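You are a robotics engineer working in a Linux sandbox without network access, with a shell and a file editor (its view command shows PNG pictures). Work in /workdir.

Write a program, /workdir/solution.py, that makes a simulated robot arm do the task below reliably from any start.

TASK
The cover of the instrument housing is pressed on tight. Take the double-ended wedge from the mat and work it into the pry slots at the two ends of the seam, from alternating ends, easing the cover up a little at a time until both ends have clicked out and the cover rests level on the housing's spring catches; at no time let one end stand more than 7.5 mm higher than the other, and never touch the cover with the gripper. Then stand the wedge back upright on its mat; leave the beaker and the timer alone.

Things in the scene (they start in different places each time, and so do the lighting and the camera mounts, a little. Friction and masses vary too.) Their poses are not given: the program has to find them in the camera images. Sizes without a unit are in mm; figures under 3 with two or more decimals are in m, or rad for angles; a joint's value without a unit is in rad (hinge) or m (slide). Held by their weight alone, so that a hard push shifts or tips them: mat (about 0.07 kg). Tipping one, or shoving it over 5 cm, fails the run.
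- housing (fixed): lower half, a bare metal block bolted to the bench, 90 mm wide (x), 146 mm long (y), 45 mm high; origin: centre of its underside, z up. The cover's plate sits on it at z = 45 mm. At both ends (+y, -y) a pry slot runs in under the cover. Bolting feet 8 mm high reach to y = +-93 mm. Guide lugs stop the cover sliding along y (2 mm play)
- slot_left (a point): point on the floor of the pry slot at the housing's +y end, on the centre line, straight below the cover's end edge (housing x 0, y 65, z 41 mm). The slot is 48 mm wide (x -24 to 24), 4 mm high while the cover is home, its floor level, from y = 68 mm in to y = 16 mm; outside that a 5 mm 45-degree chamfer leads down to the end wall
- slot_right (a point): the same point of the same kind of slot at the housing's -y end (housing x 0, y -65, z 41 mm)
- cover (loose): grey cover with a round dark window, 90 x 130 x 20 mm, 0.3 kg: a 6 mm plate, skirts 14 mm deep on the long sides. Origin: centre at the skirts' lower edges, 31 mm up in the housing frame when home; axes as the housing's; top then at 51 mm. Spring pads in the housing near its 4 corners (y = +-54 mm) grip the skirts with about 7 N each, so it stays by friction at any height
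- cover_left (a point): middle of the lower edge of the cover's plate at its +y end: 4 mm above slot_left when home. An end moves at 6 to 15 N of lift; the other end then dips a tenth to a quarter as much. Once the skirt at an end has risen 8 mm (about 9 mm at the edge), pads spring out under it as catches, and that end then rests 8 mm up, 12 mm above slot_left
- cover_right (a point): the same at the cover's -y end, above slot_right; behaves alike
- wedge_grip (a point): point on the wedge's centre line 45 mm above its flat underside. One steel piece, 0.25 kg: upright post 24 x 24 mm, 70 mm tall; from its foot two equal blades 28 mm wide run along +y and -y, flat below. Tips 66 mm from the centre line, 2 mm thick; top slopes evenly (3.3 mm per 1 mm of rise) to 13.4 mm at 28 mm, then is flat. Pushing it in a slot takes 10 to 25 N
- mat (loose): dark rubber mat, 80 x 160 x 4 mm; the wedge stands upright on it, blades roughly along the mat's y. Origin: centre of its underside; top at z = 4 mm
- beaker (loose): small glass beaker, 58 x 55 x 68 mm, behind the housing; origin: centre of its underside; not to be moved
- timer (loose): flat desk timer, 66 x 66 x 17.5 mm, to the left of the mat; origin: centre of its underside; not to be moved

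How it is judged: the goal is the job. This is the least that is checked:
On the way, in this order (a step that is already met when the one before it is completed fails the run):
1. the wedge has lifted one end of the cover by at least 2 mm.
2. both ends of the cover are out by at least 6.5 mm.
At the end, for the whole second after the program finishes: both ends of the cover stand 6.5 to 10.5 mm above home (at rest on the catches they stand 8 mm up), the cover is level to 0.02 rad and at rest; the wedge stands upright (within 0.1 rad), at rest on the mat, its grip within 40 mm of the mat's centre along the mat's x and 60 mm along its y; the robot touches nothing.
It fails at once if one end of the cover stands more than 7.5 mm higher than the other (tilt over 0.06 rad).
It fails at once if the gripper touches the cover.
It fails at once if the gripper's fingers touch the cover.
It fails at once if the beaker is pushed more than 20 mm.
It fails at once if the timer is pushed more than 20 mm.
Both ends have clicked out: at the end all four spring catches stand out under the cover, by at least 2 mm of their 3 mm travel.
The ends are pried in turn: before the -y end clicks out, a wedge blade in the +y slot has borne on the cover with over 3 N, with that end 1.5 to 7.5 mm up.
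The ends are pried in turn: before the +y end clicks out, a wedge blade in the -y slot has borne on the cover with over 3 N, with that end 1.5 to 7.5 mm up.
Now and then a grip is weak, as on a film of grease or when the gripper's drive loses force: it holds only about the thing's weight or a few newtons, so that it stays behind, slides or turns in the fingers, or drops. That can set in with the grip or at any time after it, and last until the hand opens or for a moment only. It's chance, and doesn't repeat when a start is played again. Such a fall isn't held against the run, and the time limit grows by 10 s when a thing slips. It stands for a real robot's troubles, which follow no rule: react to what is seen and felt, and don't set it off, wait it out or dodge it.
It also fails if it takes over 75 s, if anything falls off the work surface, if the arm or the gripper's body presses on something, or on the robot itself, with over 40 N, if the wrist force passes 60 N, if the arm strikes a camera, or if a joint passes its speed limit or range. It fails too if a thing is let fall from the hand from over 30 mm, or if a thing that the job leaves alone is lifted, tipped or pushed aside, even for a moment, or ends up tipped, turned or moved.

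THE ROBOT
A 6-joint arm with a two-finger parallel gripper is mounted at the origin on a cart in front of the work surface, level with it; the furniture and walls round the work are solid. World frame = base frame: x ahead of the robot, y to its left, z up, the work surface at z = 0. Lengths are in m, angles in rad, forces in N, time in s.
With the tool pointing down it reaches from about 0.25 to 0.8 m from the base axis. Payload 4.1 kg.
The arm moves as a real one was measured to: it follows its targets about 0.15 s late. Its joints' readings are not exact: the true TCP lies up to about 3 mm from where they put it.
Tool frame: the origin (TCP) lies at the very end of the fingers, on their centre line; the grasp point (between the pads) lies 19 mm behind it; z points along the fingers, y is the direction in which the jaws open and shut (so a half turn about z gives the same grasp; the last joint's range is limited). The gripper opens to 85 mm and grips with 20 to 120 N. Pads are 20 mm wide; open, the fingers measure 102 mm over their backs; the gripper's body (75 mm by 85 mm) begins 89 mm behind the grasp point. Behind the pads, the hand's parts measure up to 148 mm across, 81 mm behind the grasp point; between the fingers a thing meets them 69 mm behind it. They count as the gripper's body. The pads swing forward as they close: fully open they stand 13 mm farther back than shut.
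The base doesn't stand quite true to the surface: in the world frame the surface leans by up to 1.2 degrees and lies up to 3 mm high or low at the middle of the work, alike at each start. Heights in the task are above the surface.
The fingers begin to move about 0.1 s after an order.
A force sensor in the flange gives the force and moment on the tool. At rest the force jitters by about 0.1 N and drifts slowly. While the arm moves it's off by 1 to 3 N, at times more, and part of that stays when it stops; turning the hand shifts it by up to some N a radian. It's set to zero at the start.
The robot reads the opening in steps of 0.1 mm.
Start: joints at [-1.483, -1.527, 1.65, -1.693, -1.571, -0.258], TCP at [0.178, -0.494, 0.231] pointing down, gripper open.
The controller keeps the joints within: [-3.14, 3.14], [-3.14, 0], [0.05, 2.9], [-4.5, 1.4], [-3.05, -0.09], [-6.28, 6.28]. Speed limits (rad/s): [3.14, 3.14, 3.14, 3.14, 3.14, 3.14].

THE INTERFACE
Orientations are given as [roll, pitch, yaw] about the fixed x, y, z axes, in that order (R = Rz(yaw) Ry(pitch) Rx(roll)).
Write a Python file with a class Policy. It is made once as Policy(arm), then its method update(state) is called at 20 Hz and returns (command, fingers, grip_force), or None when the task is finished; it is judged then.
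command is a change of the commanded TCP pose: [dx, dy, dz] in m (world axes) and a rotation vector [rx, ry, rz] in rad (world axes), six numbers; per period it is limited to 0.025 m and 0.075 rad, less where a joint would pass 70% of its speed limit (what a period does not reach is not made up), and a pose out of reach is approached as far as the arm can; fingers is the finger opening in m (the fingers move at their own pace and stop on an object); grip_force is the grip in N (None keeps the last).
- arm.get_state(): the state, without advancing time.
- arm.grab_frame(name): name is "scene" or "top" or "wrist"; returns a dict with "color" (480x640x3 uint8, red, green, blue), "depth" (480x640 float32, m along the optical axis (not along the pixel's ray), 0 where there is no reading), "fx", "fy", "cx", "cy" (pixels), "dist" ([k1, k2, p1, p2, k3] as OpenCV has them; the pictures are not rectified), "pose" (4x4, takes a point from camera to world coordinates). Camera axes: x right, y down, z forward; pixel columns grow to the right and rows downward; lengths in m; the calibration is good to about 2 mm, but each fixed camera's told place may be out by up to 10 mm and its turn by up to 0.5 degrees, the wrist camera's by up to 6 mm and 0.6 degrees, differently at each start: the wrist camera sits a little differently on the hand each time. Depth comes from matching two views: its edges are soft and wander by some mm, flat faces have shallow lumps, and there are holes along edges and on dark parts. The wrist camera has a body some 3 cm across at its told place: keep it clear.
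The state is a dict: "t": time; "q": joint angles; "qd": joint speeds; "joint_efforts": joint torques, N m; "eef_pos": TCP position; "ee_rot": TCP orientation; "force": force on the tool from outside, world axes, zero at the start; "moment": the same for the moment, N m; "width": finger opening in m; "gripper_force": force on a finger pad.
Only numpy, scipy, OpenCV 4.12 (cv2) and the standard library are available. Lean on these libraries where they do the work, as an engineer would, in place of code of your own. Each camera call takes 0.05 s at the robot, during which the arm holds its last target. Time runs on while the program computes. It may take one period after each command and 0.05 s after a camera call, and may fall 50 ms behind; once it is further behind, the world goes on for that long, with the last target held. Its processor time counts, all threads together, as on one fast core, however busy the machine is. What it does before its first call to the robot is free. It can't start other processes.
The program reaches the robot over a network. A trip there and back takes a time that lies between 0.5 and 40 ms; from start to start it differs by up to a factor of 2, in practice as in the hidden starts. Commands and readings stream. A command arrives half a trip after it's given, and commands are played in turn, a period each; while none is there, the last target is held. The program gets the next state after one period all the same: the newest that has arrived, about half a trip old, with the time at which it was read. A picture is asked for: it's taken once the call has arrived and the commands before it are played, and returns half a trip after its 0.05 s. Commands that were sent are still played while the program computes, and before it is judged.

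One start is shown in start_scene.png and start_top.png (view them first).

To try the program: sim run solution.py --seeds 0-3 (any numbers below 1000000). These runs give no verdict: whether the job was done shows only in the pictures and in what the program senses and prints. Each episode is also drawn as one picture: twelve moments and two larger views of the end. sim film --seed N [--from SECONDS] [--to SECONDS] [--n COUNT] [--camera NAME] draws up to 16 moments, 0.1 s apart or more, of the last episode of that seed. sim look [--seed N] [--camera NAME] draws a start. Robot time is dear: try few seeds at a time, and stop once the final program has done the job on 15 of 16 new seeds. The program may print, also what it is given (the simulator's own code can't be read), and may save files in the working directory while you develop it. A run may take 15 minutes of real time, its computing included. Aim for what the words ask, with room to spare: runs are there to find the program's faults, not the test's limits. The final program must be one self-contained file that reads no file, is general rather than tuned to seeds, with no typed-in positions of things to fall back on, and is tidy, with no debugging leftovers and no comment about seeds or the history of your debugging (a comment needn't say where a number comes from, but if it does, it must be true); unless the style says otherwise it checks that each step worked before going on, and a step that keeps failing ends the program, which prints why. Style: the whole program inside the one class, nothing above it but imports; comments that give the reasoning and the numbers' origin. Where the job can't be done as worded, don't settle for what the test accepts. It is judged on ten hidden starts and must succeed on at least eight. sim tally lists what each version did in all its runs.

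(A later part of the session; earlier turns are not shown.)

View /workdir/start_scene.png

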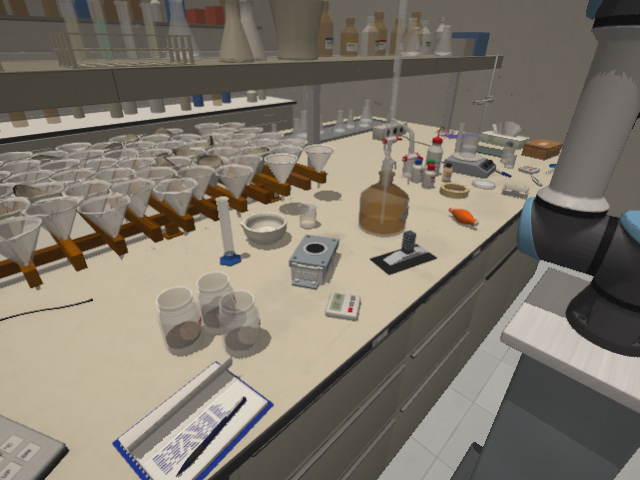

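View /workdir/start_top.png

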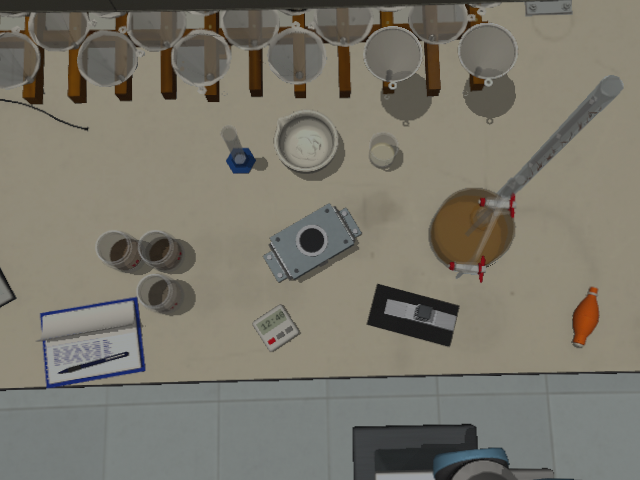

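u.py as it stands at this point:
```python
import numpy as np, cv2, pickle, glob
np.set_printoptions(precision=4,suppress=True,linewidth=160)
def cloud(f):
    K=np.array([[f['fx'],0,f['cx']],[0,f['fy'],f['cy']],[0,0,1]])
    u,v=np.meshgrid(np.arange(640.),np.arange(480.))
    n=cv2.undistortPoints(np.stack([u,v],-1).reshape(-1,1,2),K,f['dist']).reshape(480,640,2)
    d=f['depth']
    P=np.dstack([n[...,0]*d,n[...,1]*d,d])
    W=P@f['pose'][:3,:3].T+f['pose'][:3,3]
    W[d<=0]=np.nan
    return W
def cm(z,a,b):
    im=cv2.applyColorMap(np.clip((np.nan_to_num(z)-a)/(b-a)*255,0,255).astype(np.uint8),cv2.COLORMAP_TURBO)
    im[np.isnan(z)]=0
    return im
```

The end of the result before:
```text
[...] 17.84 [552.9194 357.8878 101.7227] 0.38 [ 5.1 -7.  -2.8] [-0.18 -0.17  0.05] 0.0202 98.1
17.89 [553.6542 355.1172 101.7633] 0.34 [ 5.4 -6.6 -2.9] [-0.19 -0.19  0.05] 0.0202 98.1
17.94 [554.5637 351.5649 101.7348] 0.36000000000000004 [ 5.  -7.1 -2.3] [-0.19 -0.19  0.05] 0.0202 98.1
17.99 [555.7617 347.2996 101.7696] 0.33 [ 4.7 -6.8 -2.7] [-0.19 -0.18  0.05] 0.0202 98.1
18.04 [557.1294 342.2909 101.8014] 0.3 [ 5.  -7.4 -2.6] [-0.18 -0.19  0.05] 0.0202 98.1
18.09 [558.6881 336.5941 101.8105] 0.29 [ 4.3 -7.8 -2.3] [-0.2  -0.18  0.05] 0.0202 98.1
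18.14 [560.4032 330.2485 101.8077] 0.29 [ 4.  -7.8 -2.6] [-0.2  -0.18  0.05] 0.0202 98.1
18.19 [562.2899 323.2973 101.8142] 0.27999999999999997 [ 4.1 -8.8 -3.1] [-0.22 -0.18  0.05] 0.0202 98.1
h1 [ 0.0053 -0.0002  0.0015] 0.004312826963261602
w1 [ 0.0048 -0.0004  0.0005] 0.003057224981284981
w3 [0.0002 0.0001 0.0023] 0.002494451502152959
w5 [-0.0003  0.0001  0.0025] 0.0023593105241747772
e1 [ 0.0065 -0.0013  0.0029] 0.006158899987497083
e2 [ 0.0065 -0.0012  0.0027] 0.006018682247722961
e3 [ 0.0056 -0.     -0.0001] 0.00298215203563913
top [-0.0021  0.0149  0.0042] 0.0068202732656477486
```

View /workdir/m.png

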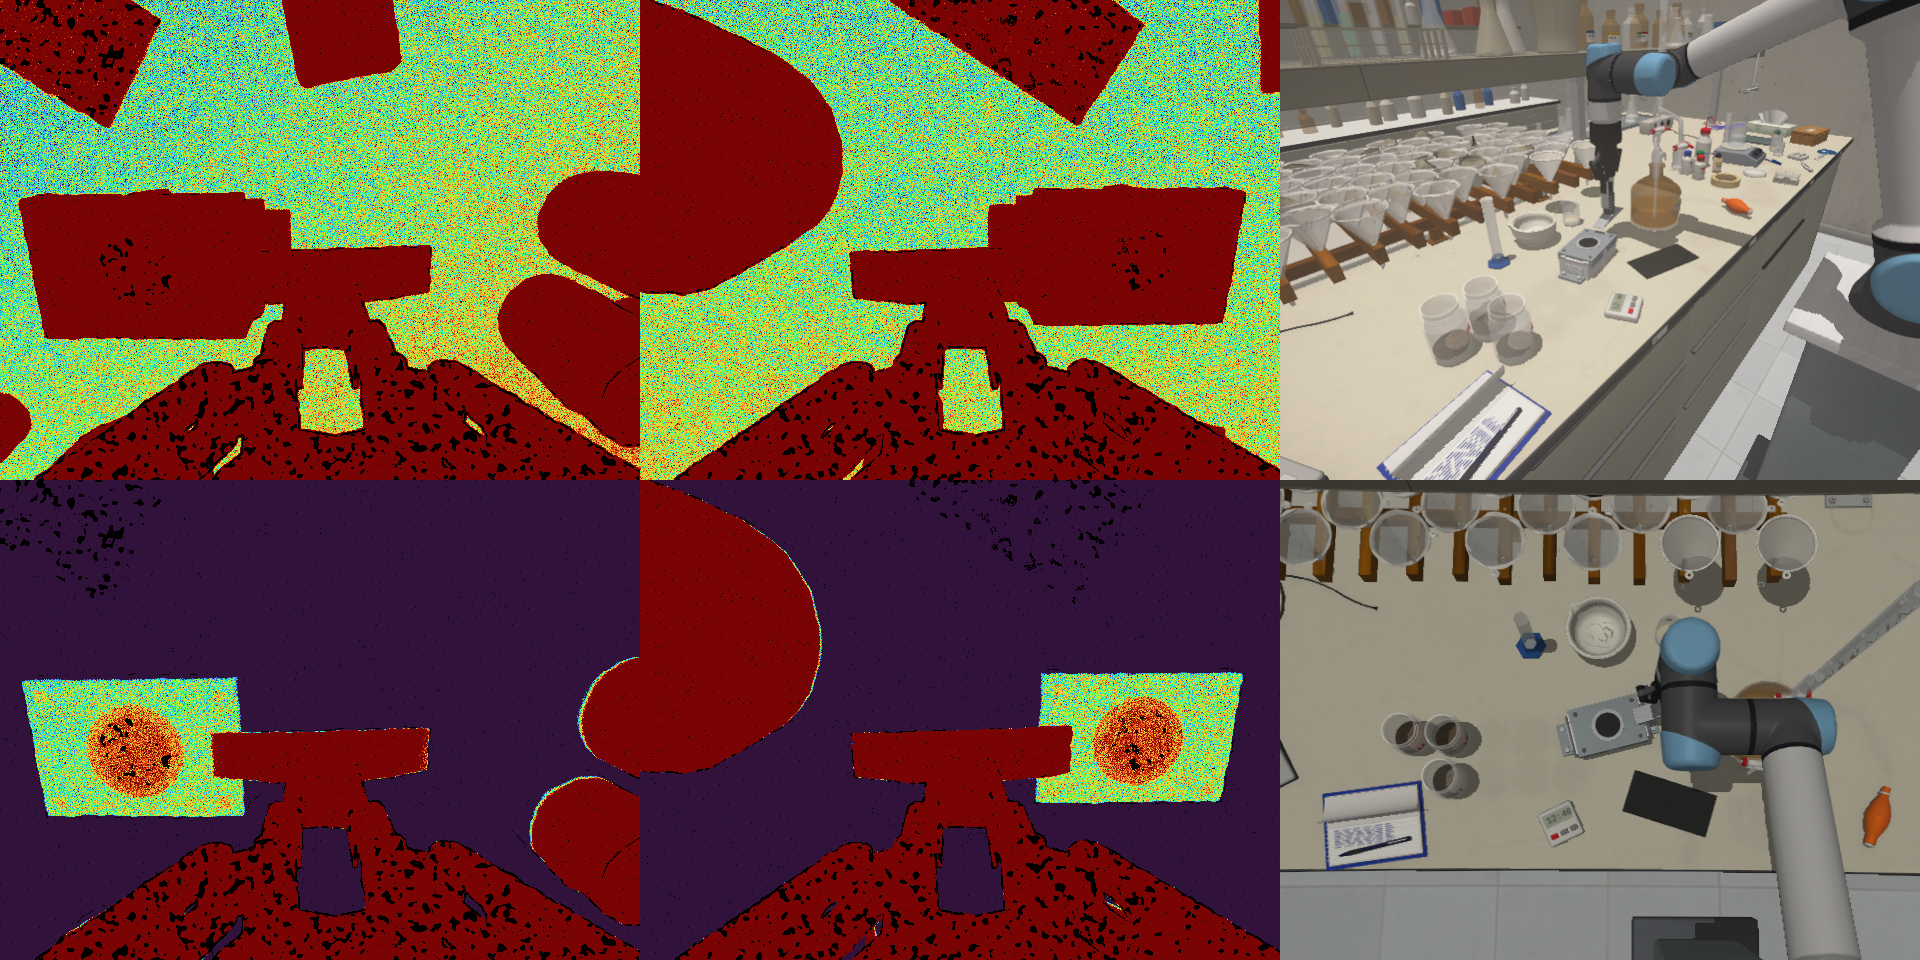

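```bash
cd /workdir; cat > solution.py <<'E'
import cv2
import numpy as np
from scipy.ndimage import uniform_filter1d
from scipy.optimize import least_squares
from scipy.spatial import cKDTree
from scipy.spatial.transform import Rotation


class Policy:
    """Pries the cover up with the wedge, from alternating ends.

    The jaws close on the post along the blades, so the pads take the push and
    its tipping moment face on, and the wrist camera, which sits on the robot's
    side of the hand, sees both blades and the cover at either end. Every stroke
    is aimed from a picture that holds both wedge and cover, so the camera's
    mounting error and the arm's position error cancel.

    The job is one generator that yields a command per period. Poses are 4x4
    matrices; units are m, rad, N, s. An `end` is +1 or -1, along the housing's y.
    """

    class Failed(Exception):
        """A step kept failing: the program ends."""

    class Slipped(Exception):
        """The wedge is no longer held firmly where it was gripped."""

    PERIOD = 0.05

    # Housing and cover, from the task's figures.
    SLOT_FLOOR = 0.041
    SLOT_HEIGHT = 0.004
    COVER_TOP = 0.051
    COVER_SIZE = np.array([0.090, 0.130])
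    COVER_END = 0.065
    PAD_Y = 0.054               # where the spring pads grip and catch the skirts
    CATCH_LIFT = 0.008

    # Wedge and mat, from the task's figures.
    BLADE_REACH = 0.066
    TIP_THICKNESS = 0.002
    BLADE_SLOPE = 0.3           # 11.4 mm of rise over 38 mm
    MAT_SIZE = np.array([0.080, 0.160])
    MAT_TOP = 0.004

    # The pads then span 33 to 70 mm of the 70 mm post, which keeps the fingertips
    # well above the raised cover (its top is 19.4 mm above the blade's underside).
    GRIP_HEIGHT = 0.052
    GRIP_FORCE = 100.0
    OPEN = 0.085

    LEAD = 0.0045               # planned height difference of the ends; 7.5 mm fails
    PART_LIFT = 0.0065          # highest stroke that stays clear of clicking out
    FULL_DEPTH = 0.041          # the slope ends at 38 mm, the slot at 49 mm
    STANDOFF = 0.005            # gap from tip to cover while going down beside it
    HOVER_Y = 0.105             # from here the whole cover is in the picture
    HOVER_Z = 0.072             # 12 mm above the cover at its highest
    CARRY_Z = 0.088             # clears the cover even if the wedge slides somewhat
    PUSH_LIMIT = 35.0           # a stroke takes 10 to 25 N; 60 N fails

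    def __init__(self, arm):
        self.arm = arm
        self.state = None
        self.target = None              # commanded tool pose
        self.fingers = self.OPEN
        self.grip_force = self.GRIP_FORCE
        self.rays = {}
        self.tool_from_camera = None    # the wrist camera's mount as told
        self.eye_fix = np.eye(4)        # its correction, in the tool frame
        self.grip = None                # wedge pose in the tool frame while held
        self.watch_grip = False
        self.in_slot = 0                # the end at which the wedge is lowered, if any
        self.height_bias = None
        self.end = 1
        self.released = {1: False, -1: False}
        self.job = self._job()

    def update(self, state):
        self.state = state
        try:
            return next(self.job), self.fingers, self.grip_force
        except StopIteration:
            print("Done: the cover rests on its catches and the wedge stands on the mat.")
        except self.Failed as reason:
            print(f"Stopped: {reason}.")
        return None

    # ------------------------------------------------------------------ geometry

    @staticmethod
    def _pose(position=(0, 0, 0), turn=(0, 0, 0)):
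        pose = np.eye(4)
        pose[:3, :3] = Rotation.from_rotvec(turn).as_matrix()
        pose[:3, 3] = position
        return pose

    @staticmethod
    def _turn(pose):
        return Rotation.from_matrix(pose[:3, :3]).as_rotvec()

    @staticmethod
    def _local(pose, points):
        return (points - pose[:3, 3]) @ pose[:3, :3]

    @staticmethod
    def _world(pose, points):
        return points @ pose[:3, :3].T + pose[:3, 3]

    def _raised(self, pose, height):
        return self._pose((0, 0, height)) @ pose

    def _on_plane(self, plane, xy, yaw):
        """Frame standing on the plane z = ax + by + c."""
        tilt = self._pose((*xy, plane @ (*xy, 1)), (plane[1], -plane[0], 0))
        return tilt @ self._pose(turn=(0, 0, yaw))

    def _hand_on_wedge(self, lean):
        """Tool pose in the wedge frame: from above, leaning about the jaws' axis."""
        at_pads = self._pose((0, 0, self.GRIP_HEIGHT), (0, np.pi + lean, 0))
        return at_pads @ self._pose((0, 0, 0.019))      # the TCP is 19 mm past the pads

    def _wedge_distance(self, points):
        """Signed distance to the wedge's surface, for points in its frame."""
        x, y, z = abs(points[..., 0]), abs(points[..., 1]), points[..., 2]
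        slope = z - self.TIP_THICKNESS - (self.BLADE_REACH - y) * self.BLADE_SLOPE
        blade = np.maximum.reduce([x - 0.014, y - self.BLADE_REACH, z - 0.0134, -z,
                                   slope / np.hypot(1, self.BLADE_SLOPE)])
        post = np.maximum.reduce([x - 0.012, y - 0.012, z - 0.070, -z])
        return np.minimum(blade, post)

    # ---------------------------------------------------------------- perception

    def _cloud(self, frame, stride):
        """World point for every stride-th pixel; NaN where there is no depth."""
        key = (frame["fx"], stride)
        if key not in self.rays:
            pixels = np.dstack(np.meshgrid(np.arange(0., 640, stride), np.arange(0., 480, stride)))
            flat = cv2.undistortPoints(pixels.reshape(-1, 1, 2), self._intrinsics(frame), frame["dist"])
            self.rays[key] = np.dstack([flat.reshape(pixels.shape), np.ones(pixels.shape[:2])])
        depth = frame["depth"][::stride, ::stride, None]
        return self._world(frame["pose"], self.rays[key] * np.where(depth > 0, depth, np.nan))

    @staticmethod
    def _intrinsics(frame):
        return np.array([[frame["fx"], 0, frame["cx"]], [0, frame["fy"], frame["cy"]], [0, 0, 1]])

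    def _look(self):
        """Wrist picture, with the tool pose at that moment and the points seen."""
        view = dict(self.arm.grab_frame("wrist"))
        view["tool"] = view["pose"] @ self.tool_from_camera
        view["pose"] = view["tool"] @ self.eye_fix @ np.linalg.inv(self.tool_from_camera)
        # Depth is smeared across edges: drop pixels whose neighbours differ by over 2.5%.
        depth, box = view["depth"], np.ones((3, 3), np.uint8)
        spread = cv2.dilate(depth, box) - cv2.erode(np.where(depth > 0, depth, np.float32(9)), box)
        view["depth"] = np.where(spread < 0.025 * depth, depth, 0)
        points = self._cloud(view, 2).reshape(-1, 3)
        points = points[np.isfinite(points[:, 0])]
        # The hand is all that lies just behind the TCP, but for the gap between the pads.
        x, y, z = self._local(view["tool"], points).T
        gap = (abs(y) < self.state["width"] / 2 - 0.005) & (z > -0.065)
        view["points"] = points[(z > 0.004) | gap | (abs(x) > 0.045) | (abs(y) > 0.085)]
        return view

    def _fit_plane(self, points, what, bands=(0.008, 0.004, 0.002, 0.0015)):
        """Plane z = ax + by + c through the bulk of the points."""
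        design = np.c_[points[:, :2], np.ones(len(points))]
        plane = np.array([0, 0, np.median(points[:, 2]) if len(points) else 0])
        for band in (2 * bands[0], *bands):
            near = abs(design @ plane - points[:, 2]) < band
            if near.sum() < 200:
                raise self.Failed(f"{what} cannot be seen")
            plane = np.linalg.lstsq(design[near], points[near, 2], rcond=None)[0]
        return plane

    def _bench(self, points, centre, radius):
        near = (abs(points[:, 2]) < 0.03) & (np.linalg.norm(points[:, :2] - centre[:2], axis=1) < radius)
        return self._fit_plane(points[near][::3], "the bench")

    @staticmethod
    def _height(plane, points):
        return points[..., 2] - points[..., :2] @ plane[:2] - plane[2]

    @staticmethod
    def _rectangle(points):
        """Centre, (short, long) sides and yaw of the outline; the long side is its y."""
        centre, size, angle = cv2.minAreaRect(points[:, :2].astype(np.float32))
        angle += 90 * (size[0] > size[1])
        return np.array(centre), np.sort(size), np.radians((angle + 90) % 180 - 90)

    def _find_mat(self, frame, plane, low, high):
        """Mat pose within the box low..high: where a mat-shaped border is darkest
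        against its surround. Colour is used, as the dark rubber gives poor depth."""
        cell = 0.002
        grid = np.dstack(np.meshgrid(np.arange(low[0], high[0], cell), np.arange(low[1], high[1], cell)))
        spots = np.dstack([grid, grid @ plane[:2] + plane[2] + self.MAT_TOP])
        seen = self._local(frame["pose"], spots)
        flat = seen[..., :2] / seen[..., 2:]
        flat *= 1 + frame["dist"][0] * (flat ** 2).sum(-1, keepdims=True)
        pixels = (flat * (frame["fx"], frame["fy"]) + (frame["cx"], frame["cy"])).astype(np.float32)
        shade = np.log(5 + cv2.remap(frame["color"], pixels, None, cv2.INTER_LINEAR).mean(-1))
        depth = cv2.remap(frame["depth"], pixels, None, cv2.INTER_NEAREST, borderValue=9)
        level = abs(depth - seen[..., 2]) < 0.02
        shade -= np.median(shade[level])
        shade[~level & (cv2.blur(np.float32(level), (25, 25)) < 0.3)] = 0    # floor, tall clutter

        offsets = np.dstack(np.meshgrid(*[np.arange(-52, 53) * cell] * 2))
        best = (-np.inf,)
        for yaw in np.radians(np.arange(-45, 46, 3)):
            outside = (abs(offsets @ self._pose(turn=(0, 0, yaw))[:2, :2]) - self.MAT_SIZE / 2).max(-1)
            surround, border = (outside > 0) & (outside < 0.012), (outside < 0) & (outside > -0.012)
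            contrast = cv2.filter2D(np.float32(shade), -1, surround / surround.sum() - border / border.sum())
            _, score, _, (column, row) = cv2.minMaxLoc(contrast)
            if score > best[0]:
                best = (score, grid[row, column], yaw)
        if best[0] < 0.3:
            raise self.Failed("the mat was not found")
        return self._on_plane(plane, *best[1:]) @ self._pose((0, 0, self.MAT_TOP))

    def _survey(self):
        """Housing, mat and clutter from the top camera (good to some 20 mm only)."""
        frame = self.arm.grab_frame("top")
        cloud = self._cloud(frame, 1)
        plane = self._bench(cloud[::2, ::2].reshape(-1, 3), np.zeros(2), 0.8)
        height = self._height(plane, cloud)
        count, labels, stats, _ = cv2.connectedComponentsWithStats(np.uint8(abs(height - self.COVER_TOP) < 0.01))
        outlines = [self._rectangle(cloud[labels == i]) for i in range(1, count)
                    if stats[i, cv2.CC_STAT_AREA] > 1500]
        # At this coarse scale the housing's shoulders add up to 16 mm to the length.
        outlines = [o for o in outlines if abs(o[1] - self.COVER_SIZE - (0, 0.008)).max() < 0.015]
        if len(outlines) != 1:
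            raise self.Failed("the housing was not found")
        centre, _, yaw = outlines[0]
        self.housing = self._on_plane(plane, centre, yaw)
        self.mat = self._find_mat(frame, plane, (0.2, -0.5), (0.85, 0.7))      # the arm's reach
        clutter = cloud[(height > 0.009) & (cloud[..., 0] > 0.25)]
        for pose, half_size in ((self.housing, (0.058, 0.105)), (self.mat, (0.06, 0.10))):
            inside = self._local(pose, clutter)
            clutter = clutter[(abs(inside[:, :2]) > half_size).any(1) | (inside[:, 2] > 0.09)]
        self.clutter = cKDTree(clutter, balanced_tree=False, compact_nodes=False)

    def _loose_points(self, view, centre):
        """Points near centre that belong to neither bench, mat, housing nor clutter."""
        points = view["points"]
        points = points[np.linalg.norm(points[:, :2] - centre[:2], axis=1) < 0.16]
        points = points[self._height(self._bench(points, centre, 0.16), points) > self.MAT_TOP + 0.0025]
        x, y, z = self._local(self.housing, points).T
        margin = 0.004 if self.height_bias is not None else 0.02       # until seen from close by
        roof = np.select([abs(y) < self.COVER_END + margin, abs(y) < 0.073 + margin, abs(y) < 0.093 + margin],
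                         [0.063, 0.052, 0.014], 0)      # raised cover, shoulders, bolted feet
        points = points[(abs(x) > 0.047 + margin) | (z > roof)]
        return points[self.clutter.query(points, distance_upper_bound=0.012)[0] > 0.012]

    def _fit_wedge(self, points, guesses):
        """The wedge pose that explains most points, or None if too few agree."""
        if len(points) < 150:
            return None
        points = points[::1 + len(points) // 900]
        best, best_share = None, 0.6
        for guess in guesses:
            local = self._local(guess, points)
            step = np.zeros(6)

            def misfit(s):
                return 1000 * self._wedge_distance(self._local(self._pose(s[:3], s[3:]), local))

            for scale in (4.0, 0.7):        # mm: first pull in, then ignore strays
                step = least_squares(misfit, step, loss="cauchy", f_scale=scale, max_nfev=15,
                                     x_scale=[0.01] * 3 + [0.2] * 3, ftol=1e-3).x
            share = np.mean(abs(misfit(step)) < 1.5)
            if share > best_share:
                best, best_share = guess @ self._pose(step[:3], step[3:]), share
            if share > 0.9:
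                break
        return best

    def _find_wedge(self, view, centre):
        """Pose of the wedge lying free near centre."""
        points = self._loose_points(view, centre)
        if len(points) < 150:
            return None
        top = points[points[:, 2] > np.percentile(points[:, 2], 95) - 0.006]
        post_top = np.median(top, axis=0)
        points = points[np.linalg.norm(points - post_top, axis=1) < 0.11]
        yaw = self._rectangle(points)[2]
        guesses = [self._pose(post_top, (0, 0, yaw + spin)) @ self._pose(turn=(pitch, 0, 0)) @ self._pose((0, 0, -0.070))
                   for spin in (0, 0.4, -0.4) for pitch in (0, 0.3, -0.3)]
        return self._fit_wedge(points, guesses)

    def _see_grip(self, view):
        """Pose of the held wedge in the tool frame, or None."""
        expected = view["tool"] @ self.grip
        points = self._loose_points(view, expected[:3, 3])
        x, y, z = self._local(expected, points).T
        points = points[(abs(x) < 0.04) & (abs(y) < 0.075) & (z > -0.04)]
        wedge = self._fit_wedge(points, [self._raised(expected, -slide) for slide in (0, 0.015, 0.03)])
        return None if wedge is None else np.linalg.inv(view["tool"]) @ wedge

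    def _check_grip(self, view):
        """Takes over a small shift of the wedge in the hand; a larger one is a slip."""
        grip = self._see_grip(view)
        if grip is None:
            raise self.Slipped("the wedge is not seen in the hand")
        shift = np.linalg.inv(self.firm_grip) @ grip
        self.grip = grip
        if np.linalg.norm(shift[:3, 3]) > 0.003 or np.linalg.norm(self._turn(shift)) > 0.05:
            raise self.Slipped("the wedge has moved in the hand")

    def _see_cover(self, view, whole):
        """Updates the housing's pose and the cover's lift. Its outline is measured
        only if the whole of it is in view; its height is taken above the bench."""
        bench = self._bench(view["points"], self.housing[:3, 3], 0.16)
        points = view["points"][abs(self._height(bench, view["points"]) - self.COVER_TOP - 0.005) < 0.008]
        centre = self.housing[:2, 3]
        yaw = np.arctan2(self.housing[1, 0], self.housing[0, 0])
        local = self._local(self.housing, points)
        if whole:
            near = points[(abs(local[:, :2]) < self.COVER_SIZE / 2 + 0.025).all(1)]
            face = near[abs(self._height(self._fit_plane(near, "the cover"), near)) < 0.001]
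            face = face[cKDTree(face).query(face, 12)[0][:, -1] < 0.004]       # no lone specks
            middle, size, yaw = self._rectangle(face)
            if abs(size - self.COVER_SIZE).max() > 0.005:
                raise self.Failed("the cover's outline was not recognised")
            centre = middle + bench[:2] * self.COVER_TOP        # straight down the bench's normal
        self.housing = self._on_plane(bench, centre, yaw)
        local = self._local(self.housing, points)
        # The window stands proud of the plate, so it is left out.
        plate = (abs(local[:, :2]) < self.COVER_SIZE / 2 - 0.004).all(1) & (np.hypot(*local[:, :2].T) > 0.034)
        self.cover = self._fit_plane(local[plate], "the cover") - (0, 0, self.COVER_TOP)
        if self.height_bias is None:        # at first sight the cover is home
            self.height_bias = self.cover[2]
        self.cover[2] -= self.height_bias

    def _lift(self, y, x=0.0):
        return self.cover @ (x, y, 1)

    # ------------------------------------------------------------------ planning

    def _clearance(self, tool):
        """Gap from the clutter to the hand, camera and wrist, modelled as spheres."""
        tcp, along = tool[:3, 3], tool[:3, 2]
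        # UR5e-type wrist: its centre is 308 mm behind the TCP, the first wrist joint
        # lies 100 mm further in, and the forearm 133 mm to the right of that.
        wrist = tcp - 0.308 * along
        base = np.arctan2(wrist[1], wrist[0]) - np.arcsin(0.133 / np.hypot(*wrist[:2]))
        left = np.array([-np.sin(base), np.cos(base), 0])
        inward = np.cross(left, along)
        knee = wrist + 0.100 * inward / np.linalg.norm(inward)
        links = [(tcp - 0.11 * along, wrist, 0.042), (wrist, knee, 0.042), (knee, knee - 0.15 * left, 0.040)]
        gaps = [self.clutter.query(np.linspace(a, b, 10))[0].min() - radius for a, b, radius in links]
        camera = (tool @ np.linalg.inv(self.tool_from_camera))[:3, 3]
        return min(*gaps, self.clutter.query(camera)[0] - 0.02)

    def _at_end(self, end, depth, height):
        """Wedge pose with its tip `depth` in under the cover's edge at that end."""
        return self.housing @ self._pose((self.aside[end], end * (self.COVER_END + self.BLADE_REACH - depth), height))

    def _plan(self, wedge):
        """Chooses how far off the slot's centre line to work, so that the idle blade
        misses the clutter, and the hand's lean, so that the arm does."""
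        blade = np.array([(x, y, 0.005) for x in (-0.014, 0, 0.014) for y in np.linspace(-0.066, 0.066, 23)])
        self.aside = {}
        for end in (1, -1):
            gaps = {}
            for aside in (0, 0.003, -0.003, 0.006, -0.006):     # the slot leaves 10 mm a side
                self.aside[end] = aside
                sweep = [self._world(self._at_end(end, -self.STANDOFF, z), blade)
                         for z in np.linspace(self.SLOT_FLOOR, self.HOVER_Z, 5)]
                gaps[aside] = min(self.clutter.query(np.vstack(sweep))[0].min(), 0.010)
            self.aside[end] = max(gaps, key=gaps.get)
        stops = [self._raised(pose, z) for pose in (wedge, self.mat) for z in (0, self.CARRY_Z)]
        stops += [self._at_end(end, depth, z) for end in (1, -1) for depth in (-self.STANDOFF, 0.02, self.FULL_DEPTH)
                  for z in (self.SLOT_FLOOR, self.HOVER_Z)]
        gaps = {lean: min(0.020, *(self._clearance(stop @ self._hand_on_wedge(lean)) for stop in stops))
                for lean in np.radians([0, -4, 4, -8, 8, -12, 12, -16, 16])}
        self.lean = max(gaps, key=gaps.get)

    # -------------------------------------------------------------------- motion

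    def _tool(self):
        """The tool's measured pose."""
        return self._pose(self.state["eef_pos"], Rotation.from_euler("xyz", self.state["ee_rot"]).as_rotvec())

    def _holding(self):
        """The pads are on the post (24 mm, less their squeeze) with most of their force."""
        return 0.016 < self.state["width"] < 0.026 and self.state["gripper_force"] > 0.5 * self.grip_force

    def _step(self, pose):
        command = np.r_[pose[:3, 3] - self.target[:3, 3], self._turn(pose @ np.linalg.inv(self.target))]
        self.target = pose
        yield command
        if self.watch_grip and not self._holding():
            raise self.Slipped("the grip has given way")

    def _wait(self, seconds):
        for _ in range(round(seconds / self.PERIOD)):
            yield from self._step(self.target)

    def _travel(self, *poses, speed=0.25, ramp=0.35):
        """Moves the tool through the poses. A running mean over `ramp` seconds gives
        even acceleration and rounds the corners."""
        start = self.target
        knots = np.array([np.r_[p[:3, 3], self._turn(p @ start.T)] for p in (start, *poses)])
        legs = np.diff(knots, axis=0)
        spans = np.maximum(np.linalg.norm(legs[:, :3], axis=1) / speed, np.linalg.norm(legs[:, 3:], axis=1) / 0.9)
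        times = np.r_[0, np.cumsum(spans + 1e-6)]
        half = round(ramp / self.PERIOD) // 2
        ticks = np.arange(1 - half, np.ceil(times[-1] / self.PERIOD) + half + 1) * self.PERIOD
        path = np.array([np.interp(ticks, times, column) for column in knots.T]).T
        for point in uniform_filter1d(path, 2 * half + 1, axis=0, mode="nearest"):
            pose = self._pose(turn=point[3:]) @ start
            pose[:3, 3] = point[:3]
            yield from self._step(pose)

    def _carry(self, *wedge_poses, **pace):
        yield from self._travel(*[pose @ np.linalg.inv(self.grip) for pose in wedge_poses], **pace)

    def _settle(self):
        yield from self._wait(0.3)      # twice the arm's lag

    def _touch_down(self, reach):
        """Lowers the hand until it bears on something; False if it never does."""
        yield from self._settle()
        rest = self.state["force"][2]       # the sensor's zero wanders, so it is taken afresh
        speed = 0.012
        for _ in range(round(reach / speed / self.PERIOD)):
            yield from self._step(self._raised(self.target, -speed * self.PERIOD))
            if self.state["force"][2] - rest > 2.0:
                # The target runs ahead of the arm; take that lead back.
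                yield from self._step(self._raised(self.target, self.state["eef_pos"][2] - self.target[2, 3]))
                return True
        return False

    # ------------------------------------------------------------ handling the wedge

    def _pick(self, wedge):
        """Grips the wedge, lifts it and measures how it sits in the hand."""
        yaw = np.arctan(-wedge[0, 1] / wedge[1, 1])
        post = self._world(wedge, np.array([0, 0, self.GRIP_HEIGHT]))
        upright = self._pose(post - (0, 0, self.GRIP_HEIGHT), (0, 0, yaw))
        hand = self._hand_on_wedge(self.lean)
        self.fingers = 0.060
        yield from self._travel(self._raised(upright @ hand, 0.05))
        yield from self._travel(upright @ hand, speed=0.12)
        yield from self._wait(0.1)
        self.fingers = 0.0
        yield from self._wait(0.6)
        self.grip = np.linalg.inv(hand)
        self.watch_grip = True
        yield from self._travel(self._raised(self.target, 0.02), speed=0.1)
        yield from self._settle()
        seen = self._see_grip(self._look())
        if seen is None:
            raise self.Slipped("the wedge did not come with the hand")
        # The pads centre the post and square it to the jaws' axis, so whatever else
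        # the camera reports in those respects is its own mounting error.
        true = self._pose(turn=np.cross(seen[:3, 1], (0, 1, 0))) @ seen
        true[:3, 3] = seen[:3, 3] * (1, 0, 1)
        error = hand @ seen
        self.grip = seen
        if abs(error[2, 3]) > 0.008 or np.linalg.norm(self._turn(error)) > 0.08:
            raise self.Slipped("the wedge sits badly in the hand")
        self.eye_fix = true @ np.linalg.inv(seen) @ self.eye_fix
        self.grip = self.firm_grip = true

    def _let_go(self):
        self.watch_grip = False
        self.fingers = 0.060
        yield from self._wait(0.45)
        self.grip = None
        yield from self._travel(self._raised(self.target, 0.07), speed=0.15)

    def _to_housing(self, end):
        """Carries the wedge to its viewing place over that end of the cover."""
        wedge = self.target @ self.grip
        x, y, z = self._local(self.housing, wedge[:3, 3])
        route = [self.housing @ self._pose((self.aside[end], end * self.HOVER_Y, self.HOVER_Z))]
        if abs(x) > 0.02 or z < self.HOVER_Z - 0.005:
            yield from self._carry(self._raised(wedge, max(self.CARRY_Z - z, 0)))
            route.insert(0, self.housing @ self._pose((0, np.clip(y, -0.04, 0.04), self.CARRY_Z)))
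        yield from self._carry(*route)
        yield from self._settle()

    def _put_back(self):
        """Stands the wedge in the middle of the mat and checks it there."""
        y = self._local(self.housing, (self.target @ self.grip)[:3, 3])[1]
        yield from self._carry(self.housing @ self._pose((0, np.clip(y, -0.04, 0.04), self.CARRY_Z)),
                               self._raised(self.mat, self.CARRY_Z))
        yield from self._carry(self._raised(self.mat, 0.04))
        yield from self._settle()
        view = self._look()
        self._check_grip(view)
        bench = self._bench(view["points"], self.mat[:3, 3], 0.16)
        self.mat = self._on_plane(bench, self.mat[:2, 3], np.arctan2(self.mat[1, 0], self.mat[0, 0]))
        self.mat = self._raised(self.mat, self.MAT_TOP)
        yield from self._carry(self._raised(self.mat, 0.004), speed=0.1)
        if not (yield from self._touch_down(0.012)):
            raise self.Failed("the wedge did not meet the mat")
        yield from self._let_go()
        yield from self._settle()
        wedge = self._find_wedge(self._look(), self.mat[:3, 3])
        if wedge is None:
            raise self.Failed("the wedge is not seen on the mat")
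        placed = np.linalg.inv(self.mat) @ wedge
        if abs(placed[:2, 3]).max() > 0.025 or placed[2, 2] < np.cos(0.07):
            raise self.Slipped("the wedge does not stand properly on the mat")

    # -------------------------------------------------------------------- prying

    def _depth(self, end, tool):
        """How far the tip is in under the cover's edge."""
        return self.COVER_END + self.BLADE_REACH - end * self._local(self.housing, (tool @ self.grip)[:3, 3])[1]

    def _slide(self, end, depth, speed, rest):
        """Slides the blade along the slot, riding lightly on its floor; False if blocked."""
        inward, up = -end * self.housing[:3, 1], self.housing[:3, 2]
        while abs(left := depth - self._depth(end, self.target)) > 1e-5:
            force = self.state["force"] - rest
            if np.linalg.norm(force) > (self.PUSH_LIMIT if left > 0 else 50):
                yield from self._step(self._pose(self.state["eef_pos"] - self.target[:3, 3]) @ self.target)
                return False
            # The arm is some 20 N/mm stiff and lags, hence the low gain on the 2 N set point.
            above = self._local(self.housing, (self.target @ self.grip)[:3, 3])[2] - self.SLOT_FLOOR
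            rise = np.clip(8e-6 * (force @ up - 2.0), -0.002 - above, 0.002 - above)
            ahead = np.clip(left, -speed * self.PERIOD, speed * self.PERIOD)
            yield from self._step(self._pose(inward * ahead + up * rise) @ self.target)
        return True

    def _stroke(self, end):
        """One visit to a slot: raises that end as far as the other end allows."""
        near, far = self._lift(end * self.COVER_END), self._lift(-end * self.COVER_END)
        # The far end dips by up to a quarter of what this end rises.
        goal = (self.LEAD + far + 0.25 * near) / 1.25
        full = goal > self.CATCH_LIFT + 0.0005
        goal = min(goal, self.PART_LIFT)
        if not full and goal < near + 0.0005:
            return
        depth = self.FULL_DEPTH if full else (goal + self.SLOT_HEIGHT - self.TIP_THICKNESS) / self.BLADE_SLOPE

        # The 2 mm tip has 2 mm of play in a closed slot, and a chamfer if it is low.
        entry = self._at_end(end, -self.STANDOFF, self.SLOT_FLOOR + self.height_bias + 0.0006)
        yield from self._carry(self._at_end(end, -self.STANDOFF, self.HOVER_Z), speed=0.15, ramp=0.25)
        self.in_slot = end
        yield from self._carry(entry, speed=0.08, ramp=0.25)
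        yield from self._settle()
        rest = self.state["force"].copy()
        # Slowly past the edge, the only place where the tip could butt against something.
        entered = yield from self._slide(end, 0.004, 0.012, rest)
        for _ in range(3):
            if not entered:
                break
            entered = yield from self._slide(end, depth, 0.022, rest)
            yield from self._settle()
            self._see_cover(self._look(), whole=False)
            if full:
                lowest = min(self._lift(end * self.PAD_Y, x) for x in (-0.045, 0.045))
                self.released[end] = lowest > self.CATCH_LIFT + 0.0002
                short = 0 if self.released[end] else 0.0008
            else:
                short = goal - self._lift(end * self.COVER_END)
            if short < 0.0005:
                break
            depth = min(depth + short / self.BLADE_SLOPE, self.FULL_DEPTH + 0.004)
        yield from self._withdraw(end, rest)

    def _withdraw(self, end, rest):
        if not (yield from self._slide(end, -self.STANDOFF, 0.045, rest)):
            raise self.Failed("the wedge is stuck in the slot")
        yield from self._wait(0.15)
        yield from self._carry(self._at_end(end, -self.STANDOFF, self.HOVER_Z), speed=0.12, ramp=0.25)
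        self.in_slot = 0

    def _pry(self):
        """Works the ends in turn until both are seen resting on their catches."""
        for _ in range(9):
            yield from self._to_housing(self.end)
            view = self._look()
            self._check_grip(view)
            self._see_cover(view, whole=True)
            for end in (1, -1):
                self.released[end] &= abs(self._lift(end * self.PAD_Y) - self.CATCH_LIFT) < 0.001
            if all(self.released.values()):
                return
            if not self.released[self.end]:
                yield from self._stroke(self.end)
            if not self.released[-self.end]:
                self.end = -self.end
        raise self.Failed("the cover does not come to rest on its catches")

    # ------------------------------------------------------------------- the job

    def _view_wedge(self, spot, yaw):
        """Looks at a spot from above, the hand leaning back to keep out of the picture."""
        self.fingers = self.OPEN
        yield from self._travel(self._pose(spot + (-0.01, 0.01, 0.135), (0, 0, yaw)) @ self._pose(turn=(0, np.pi - 0.17, 0)),
                                speed=0.3)
        yield from self._settle()
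        return self._look()

    def _recover(self):
        raise self.Failed("slip")
        yield

    def _job(self):
        self.target = self._tool()
        self.tool_from_camera = np.linalg.inv(self.arm.grab_frame("wrist")["pose"]) @ self.target
        self._survey()
        centre = self.mat[:3, 3]
        view = yield from self._view_wedge(centre, 0.0)
        mat = self._find_mat(view, self._bench(view["points"], centre, 0.2), centre[:2] - 0.13, centre[:2] + 0.13)
        # The mat, seen by both cameras, ties the top camera's findings to the arm.
        offset = self._pose(mat[:3, 3] - centre)
        self.mat, self.housing = mat, offset @ self.housing
        self.clutter = cKDTree(self._world(offset, self.clutter.data), balanced_tree=False, compact_nodes=False)
        wedge = self._find_wedge(view, centre)
        if wedge is None:
            raise self.Failed("the wedge was not found on the mat")
        self._plan(wedge)
        for _ in range(5):
            try:
                yield from self._pick(wedge)
                yield from self._pry()
                yield from self._put_back()
                return
            except self.Slipped as reason:
                print(f"{self.state['t']:.1f} s: {reason}; taking it again.")
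                wedge = yield from self._recover()
        raise self.Failed("the wedge keeps slipping")
E
cat > wrap.py <<'E'

import pickle, time, traceback
_P=Policy
np.set_printoptions(precision=2,suppress=True,linewidth=160)
class _Arm:
    def __init__(s,a,o): s.a=a;s.o=o
    def grab_frame(s,n):
        f=s.a.grab_frame(n);s.o.fr.append((n,s.o.state['t'],f));return f
    def get_state(s): return s.a.get_state()
class Policy(_P):
    def __init__(s,arm):
        s.fr=[];s.log=[];s.tail=None;s.name='d/r%d.pkl'%(time.time()*1000%1e8)
        super().__init__(_Arm(arm,s))
    def update(s,st):
        if s.tail is None:
            try: r=super().update(st)
            except Exception: traceback.print_exc(file=__import__('sys').stdout);r=None
            if r is None:
                s.tail=0 if s.grip is None else 20
                for n in('wrist','scene','top'): s.arm.grab_frame(n)
        if s.tail is not None:
            r=(np.zeros(6),s.fingers,s.grip_force);s.tail-=1
            if s.tail<0:
                print(s.name);pickle.dump((s.log,s.fr),open(s.name,'wb'));return None
        s.log.append(dict(st,target=s.target,slot=s.in_slot,fing=s.fingers,held=s.grip is not None,housing=getattr(s,'housing',None)))
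        return r
    def P(s,*a): print('%5.1f'%s.state['t'],*a)
    def _see_cover(s,view,whole):
        super()._see_cover(view,whole)
        s.P('cover' if whole else '  in  ',s.end,'+%.2f -%.2f roll %.2f'%(s._lift(.065)*1e3,s._lift(-.065)*1e3,s.cover[0]*90),'H',s.housing[:3,3]*1e3,s._turn(s.housing)*57.3,'bias %.2f'%(s.height_bias*1e3) if whole else 'depth %.1f'%(1e3*s._depth(s.end,view['tool'])))
    def _see_grip(s,view):
        g=super()._see_grip(view)
        if g is None: s.P('grip None')
        else:
            e=s._hand_on_wedge(s.lean)@g;s.P('   grip',e[:3,3]*1e3,s._turn(e)*57.3)
        return g
    def _find_wedge(s,view,c):
        w=super()._find_wedge(view,c)
        s.P('wedge',None if w is None else (w[:3,3]*1e3,s._turn(w)*57.3),'mat',s.mat[:3,3]*1e3,s._turn(s.mat)[2].round(2));return w
    def _plan(s,w):
        super()._plan(w);h=s._hand_on_wedge(s.lean)
        s.P('lean',np.degrees(s.lean).round(),s.aside,'clear',np.array([s._clearance(p@h)*1e3 for p in (w,s.mat,s._at_end(-1,-.005,.041),s._at_end(-1,-.005,.072))]))
    def _slide(s,end,depth,speed,rest):
        n=len(s.log);ok=yield from super()._slide(end,depth,speed,rest)
        F=np.array([l['force']-rest for l in s.log[n:]]+[np.zeros(3)])@s.housing[:3,:3]
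        if QUIET<1 or not ok: s.P('      slide',round(depth*1e3,1),ok,F.min(0).round(0),F.max(0).round(0),'z %.2f'%(1e3*s._local(s.housing,(s._tool()@s.grip)[:3,3])[2]))
        return ok
QUIET=0
E
cat solution.py wrap.py > dev.py; sim run dev.py --seeds 0
```

```text
seed 0: ran (8.7 s, 0.62 s of it while the program computed)
  peaks (forces smoothed over 0.04 s; joint_speed as a share of its limit): {'wrist_N': 17.51, 'joint_speed': 0.56}
  printed:
      3.6 wedge (array([441.65, 118.43,   6.74]), array([  0.72,   0.07, -27.76])) mat [441.99 133.95   6.86] -0.31
      3.6 lean 0.0 {1: 0, -1: 0} clear [48.62 65.53 22.91 24.61]
    6.2 s: the grip has given way; taking it again.
    Stopped: slip.
    d/r18247380.pkl
seed 0 drawn, picture: /workdir/pics/film_4_0.png
1 run
```

```bash
cd /workdir; cat > l.py <<'E'
from u import *
import sys
np.set_printoptions(precision=1)
log,fr=pickle.load(open(sys.argv[1],'rb'));a,b=map(float,sys.argv[2:4]);k=int(sys.argv[4]) if len(sys.argv)>4 else 1
for l in log[::k]:
    if a<=l['t']<=b: print('%.2f'%l['t'],l['eef_pos']*1000,(l['target'][:3,3]-l['eef_pos'])*1000,l['force'],(l['moment']*10),'w %.1f'%(l['width']*1e3),'gf %.1f'%l['gripper_force'],l['fing'],l['slot'])
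print([(i,n,round(t,1)) for i,(n,t,f) in enumerate(fr)])
E
cat > v.py <<'E'
from u import *
import sys
log,fr=pickle.load(open(sys.argv[1],'rb'))
rows=[]
for k in map(int,sys.argv[2:]):
    n,t,f=fr[k];W=cloud(f);im=f['color'][...,::-1].copy();cv2.putText(im,'%d %.1f'%(k,t),(5,20),0,.7,(0,0,255),2);rows.append(np.vstack([im,cm(W[...,2],-.01,.13)]))
cv2.imwrite('m.png',np.hstack(rows))
E
python3 l.py d/r18247380.pkl 5 7.5
```

```text
5.03 [441.8 117.8  71.8] [ -0.2  -0.  -22.1] [  2.5 -12.3   0.4] [-4.1 -1.   1. ] w 60.0 gf 0.0 0.06 0
5.08 [441.7 117.8  66.5] [ -0.2  -0.  -20.4] [  2.4 -12.9  -0.3] [-4.2 -1.   1. ] w 60.0 gf 0.0 0.06 0
5.12 [441.7 117.8  61.1] [ -0.1   0.  -17.9] [  1.2 -12.4  -0.4] [-4. -1.  1.] w 60.0 gf 0.0 0.06 0
5.17 [441.6 117.8  56. ] [ -0.1   0.  -14.9] [  1.9 -13.3  -0.3] [-4.2 -0.9  1. ] w 60.0 gf 0.0 0.06 0
5.22 [441.6 117.8  51.5] [ -0.    0.  -11.5] [  3.  -12.7  -0.1] [-4.3 -1.1  1. ] w 60.0 gf 0.0 0.06 0
5.28 [441.5 117.8  47.8] [ 0.  0. -8.] [  2.2 -12.7  -0.3] [-4.1 -1.   1. ] w 60.0 gf 0.0 0.06 0
5.33 [441.5 117.8  44.8] [ 0.1 -0.  -5.1] [  2.3 -12.1  -0.9] [-4. -1.  1.] w 60.0 gf 0.0 0.06 0
5.38 [441.5 117.8  42.7] [ 0.  0. -3.] [  2.3 -11.9   0.1] [-4.1 -1.1  1.1] w 60.0 gf 0.0 0.06 0
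5.42 [441.5 117.8  41.3] [ 0.1  0.  -1.6] [  2.1 -12.4  -0.1] [-4.2 -0.9  1. ] w 60.0 gf 0.0 0.0 0
5.47 [441.5 117.8  40.6] [ 0.1  0.  -0.8] [  2.1 -12.4   0.2] [-4.3 -1.   1.1] w 60.0 gf 0.0 0.0 0
5.53 [441.5 117.8  40.1] [ 0.1 -0.  -0.4] [  2.3 -12.7   0.1] [-4.3 -1.   1.1] w 60.0 gf 0.0 0.0 0
5.58 [441.5 117.8  39.9] [ 0.   0.  -0.2] [  2.4 -12.3  -0.3] [-4.1 -1.1  1. ] w 56.5 gf 0.0 0.0 0
5.62 [441.5 117.8  39.8] [ 0.   0.  -0.1] [  2.2 -12.1   0.1] [-4.2 -1.1  1. ] w 49.1 gf 0.0 0.0 0
5.67 [441.5 117.8  39.8] [ 0.   0.  -0.1] [  2.6 -12.4   0.2] [-4.3 -1.1  1.1] w 41.7 gf 0.0 0.0 0
5.72 [441.6 117.8  39.8] [-0. -0. -0.] [  2.3 -12.5   0.2] [-4.2 -1.1  1. ] w 34.1 gf 0.0 0.0 0
5.78 [441.5 117.8  39.8] [ 0. -0. -0.] [  2.3 -12.9   1.4] [-1.  -2.9  0.9] w 26.6 gf 1.4 0.0 0
5.83 [442.  117.7  40.2] [-0.4  0.  -0.5] [ -6.7 -14.1  25.4] [-5.2 26.2  1.5] w 20.4 gf 87.0 0.0 0
5.88 [442.  117.7  40.4] [-0.4  0.  -0.6] [ -3.1 -13.9  14.9] [-4.2 14.   1.3] w 19.9 gf 98.8 0.0 0
5.92 [442.  117.7  40.4] [-0.4  0.  -0.7] [ -2.8 -13.6  14.6] [-4.  13.6  1.4] w 19.9 gf 98.8 0.0 0
5.97 [442.  117.7  40.4] [-0.4  0.  -0.7] [ -3.  -13.5  14.6] [-4.1 13.5  1.4] w 19.9 gf 98.8 0.0 0
6.03 [442.  117.7  40.4] [-0.4  0.   0. ] [ -2.8 -13.6  14.5] [-4.1 13.6  1.4] w 19.9 gf 98.8 0.0 0
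6.08 [442.  117.7  40.4] [-0.5  0.   1.5] [  0.4 -13.9   8.6] [-4.3  2.1  0.7] w 19.9 gf 98.7 0.0 0
6.12 [442.  117.7  40.4] [-0.5  0.   3.7] [  3.3 -11.7   2.1] [ 1.4 -5.7  0.7] w 20.6 gf 84.8 0.0 0
6.17 [441.8 117.9  40.5] [-0.3 -0.1  3.6] [  3.4 -11.   -0.6] [ 1.2 -5.3  0.6] w 22.7 gf 31.6 0.0 0
6.43 [441.5 117.8  43.7] [ 0.  -0.   0.3] [  2.4 -12.1  -2.6] [-3.3 -1.8  0.9] w 19.3 gf 103.3 0.0 0
6.48 [441.4 117.8  43.8] [0.1 0.  0.2] [  2.3 -12.1  -2.9] [-4.  -1.2  1. ] w 19.3 gf 103.2 0.0 0
6.53 [441.4 117.8  43.8] [ 0.1 -0.   0.2] [  2.3 -12.3  -2.7] [-4.1 -1.3  1. ] w 19.3 gf 103.2 0.0 0
6.58 [441.4 117.8  43.8] [0.2 0.  0.2] [  2.5 -12.1  -2.8] [-4.1 -1.3  1.1] w 19.3 gf 103.2 0.0 0
6.63 [441.4 117.8  43.8] [ 0.2 -0.   0.2] [  2.2 -12.   -2.8] [-4.  -1.2  1.1] w 19.3 gf 103.2 0.0 0
6.68 [441.4 117.8  43.8] [ 0.2 -0.   0.2] [  2.6 -12.3  -3. ] [-4.  -1.2  0.9] w 19.3 gf 103.2 0.0 0
6.73 [441.4 117.8  43.8] [ 0.2 -0.   0.2] [  2.5 -12.2  -2.7] [-4.  -1.3  1. ] w 19.3 gf 103.2 0.0 0
6.78 [441.4 117.8  43.8] [ 0.2 -0.   0.2] [  2.2 -12.   -2.8] [-4.  -1.3  0.9] w 19.3 gf 103.2 0.0 0
6.83 [441.4 117.8  43.9] [ 0.2 -0.   0.2] [  2.  -12.   -2.8] [-4.  -1.2  1. ] w 19.3 gf 103.2 0.0 0
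6.88 [441.4 117.8  43.9] [ 0.2 -0.   0.2] [  2.2 -12.1  -3.1] [-4.  -1.3  1. ] w 19.3 gf 103.2 0.0 0
6.93 [441.4 117.8  43.9] [0.2 0.  0.2] [  2.4 -12.1  -2.8] [-4.1 -1.2  1. ] w 19.3 gf 103.2 0.0 0
6.98 [441.4 117.8  43.8] [ 0.2 -0.   0.2] [  2.3 -12.1  -2.9] [-4.1 -1.3  0.9] w 19.3 gf 103.2 0.0 0
7.03 [441.4 117.8  43.8] [ 0.2 -0.   0.2] [  2.4 -12.4  -3. ] [-4.  -1.3  1.1] w 19.3 gf 103.2 0.0 0
7.08 [441.4 117.8  43.9] [ 0.2 -0.   0.2] [  2.6 -12.2  -3.2] [-4.1 -1.2  0.9] w 19.3 gf 103.2 0.0 0
7.13 [441.4 117.8  43.9] [ 0.2 -0.   0.2] [  2.2 -12.2  -3.1] [-4.1 -1.3  1. ] w 19.3 gf 103.2 0.0 0
7.18 [441.4 117.8  43.9] [ 0.2 -0.   0.2] [  2.1 -12.   -2.9] [-4.1 -1.2  1. ] w 19.3 gf 103.2 0.0 0
7.23 [441.4 117.8  43.9] [ 0.2 -0.   0.2] [  2.4 -12.1  -2.9] [-4.  -1.2  1. ] w 19.3 gf 103.2 0.0 0
7.28 [441.4 117.8  43.9] [ 0.2 -0.   0.2] [  2.5 -12.   -2.8] [-4.  -1.4  1. ] w 19.3 gf 103.2 0.0 0
7.33 [441.4 117.8  43.9] [ 0.2 -0.   0.2] [  2.2 -12.   -3.1] [-4.2 -1.2  1. ] w 19.3 gf 103.2 0.0 0
[(0, 'wrist', 0.0), (1, 'top', 0.0), (2, 'wrist', 3.6), (3, 'wrist', 6.2), (4, 'scene', 6.2), (5, 'top', 6.2)]
```

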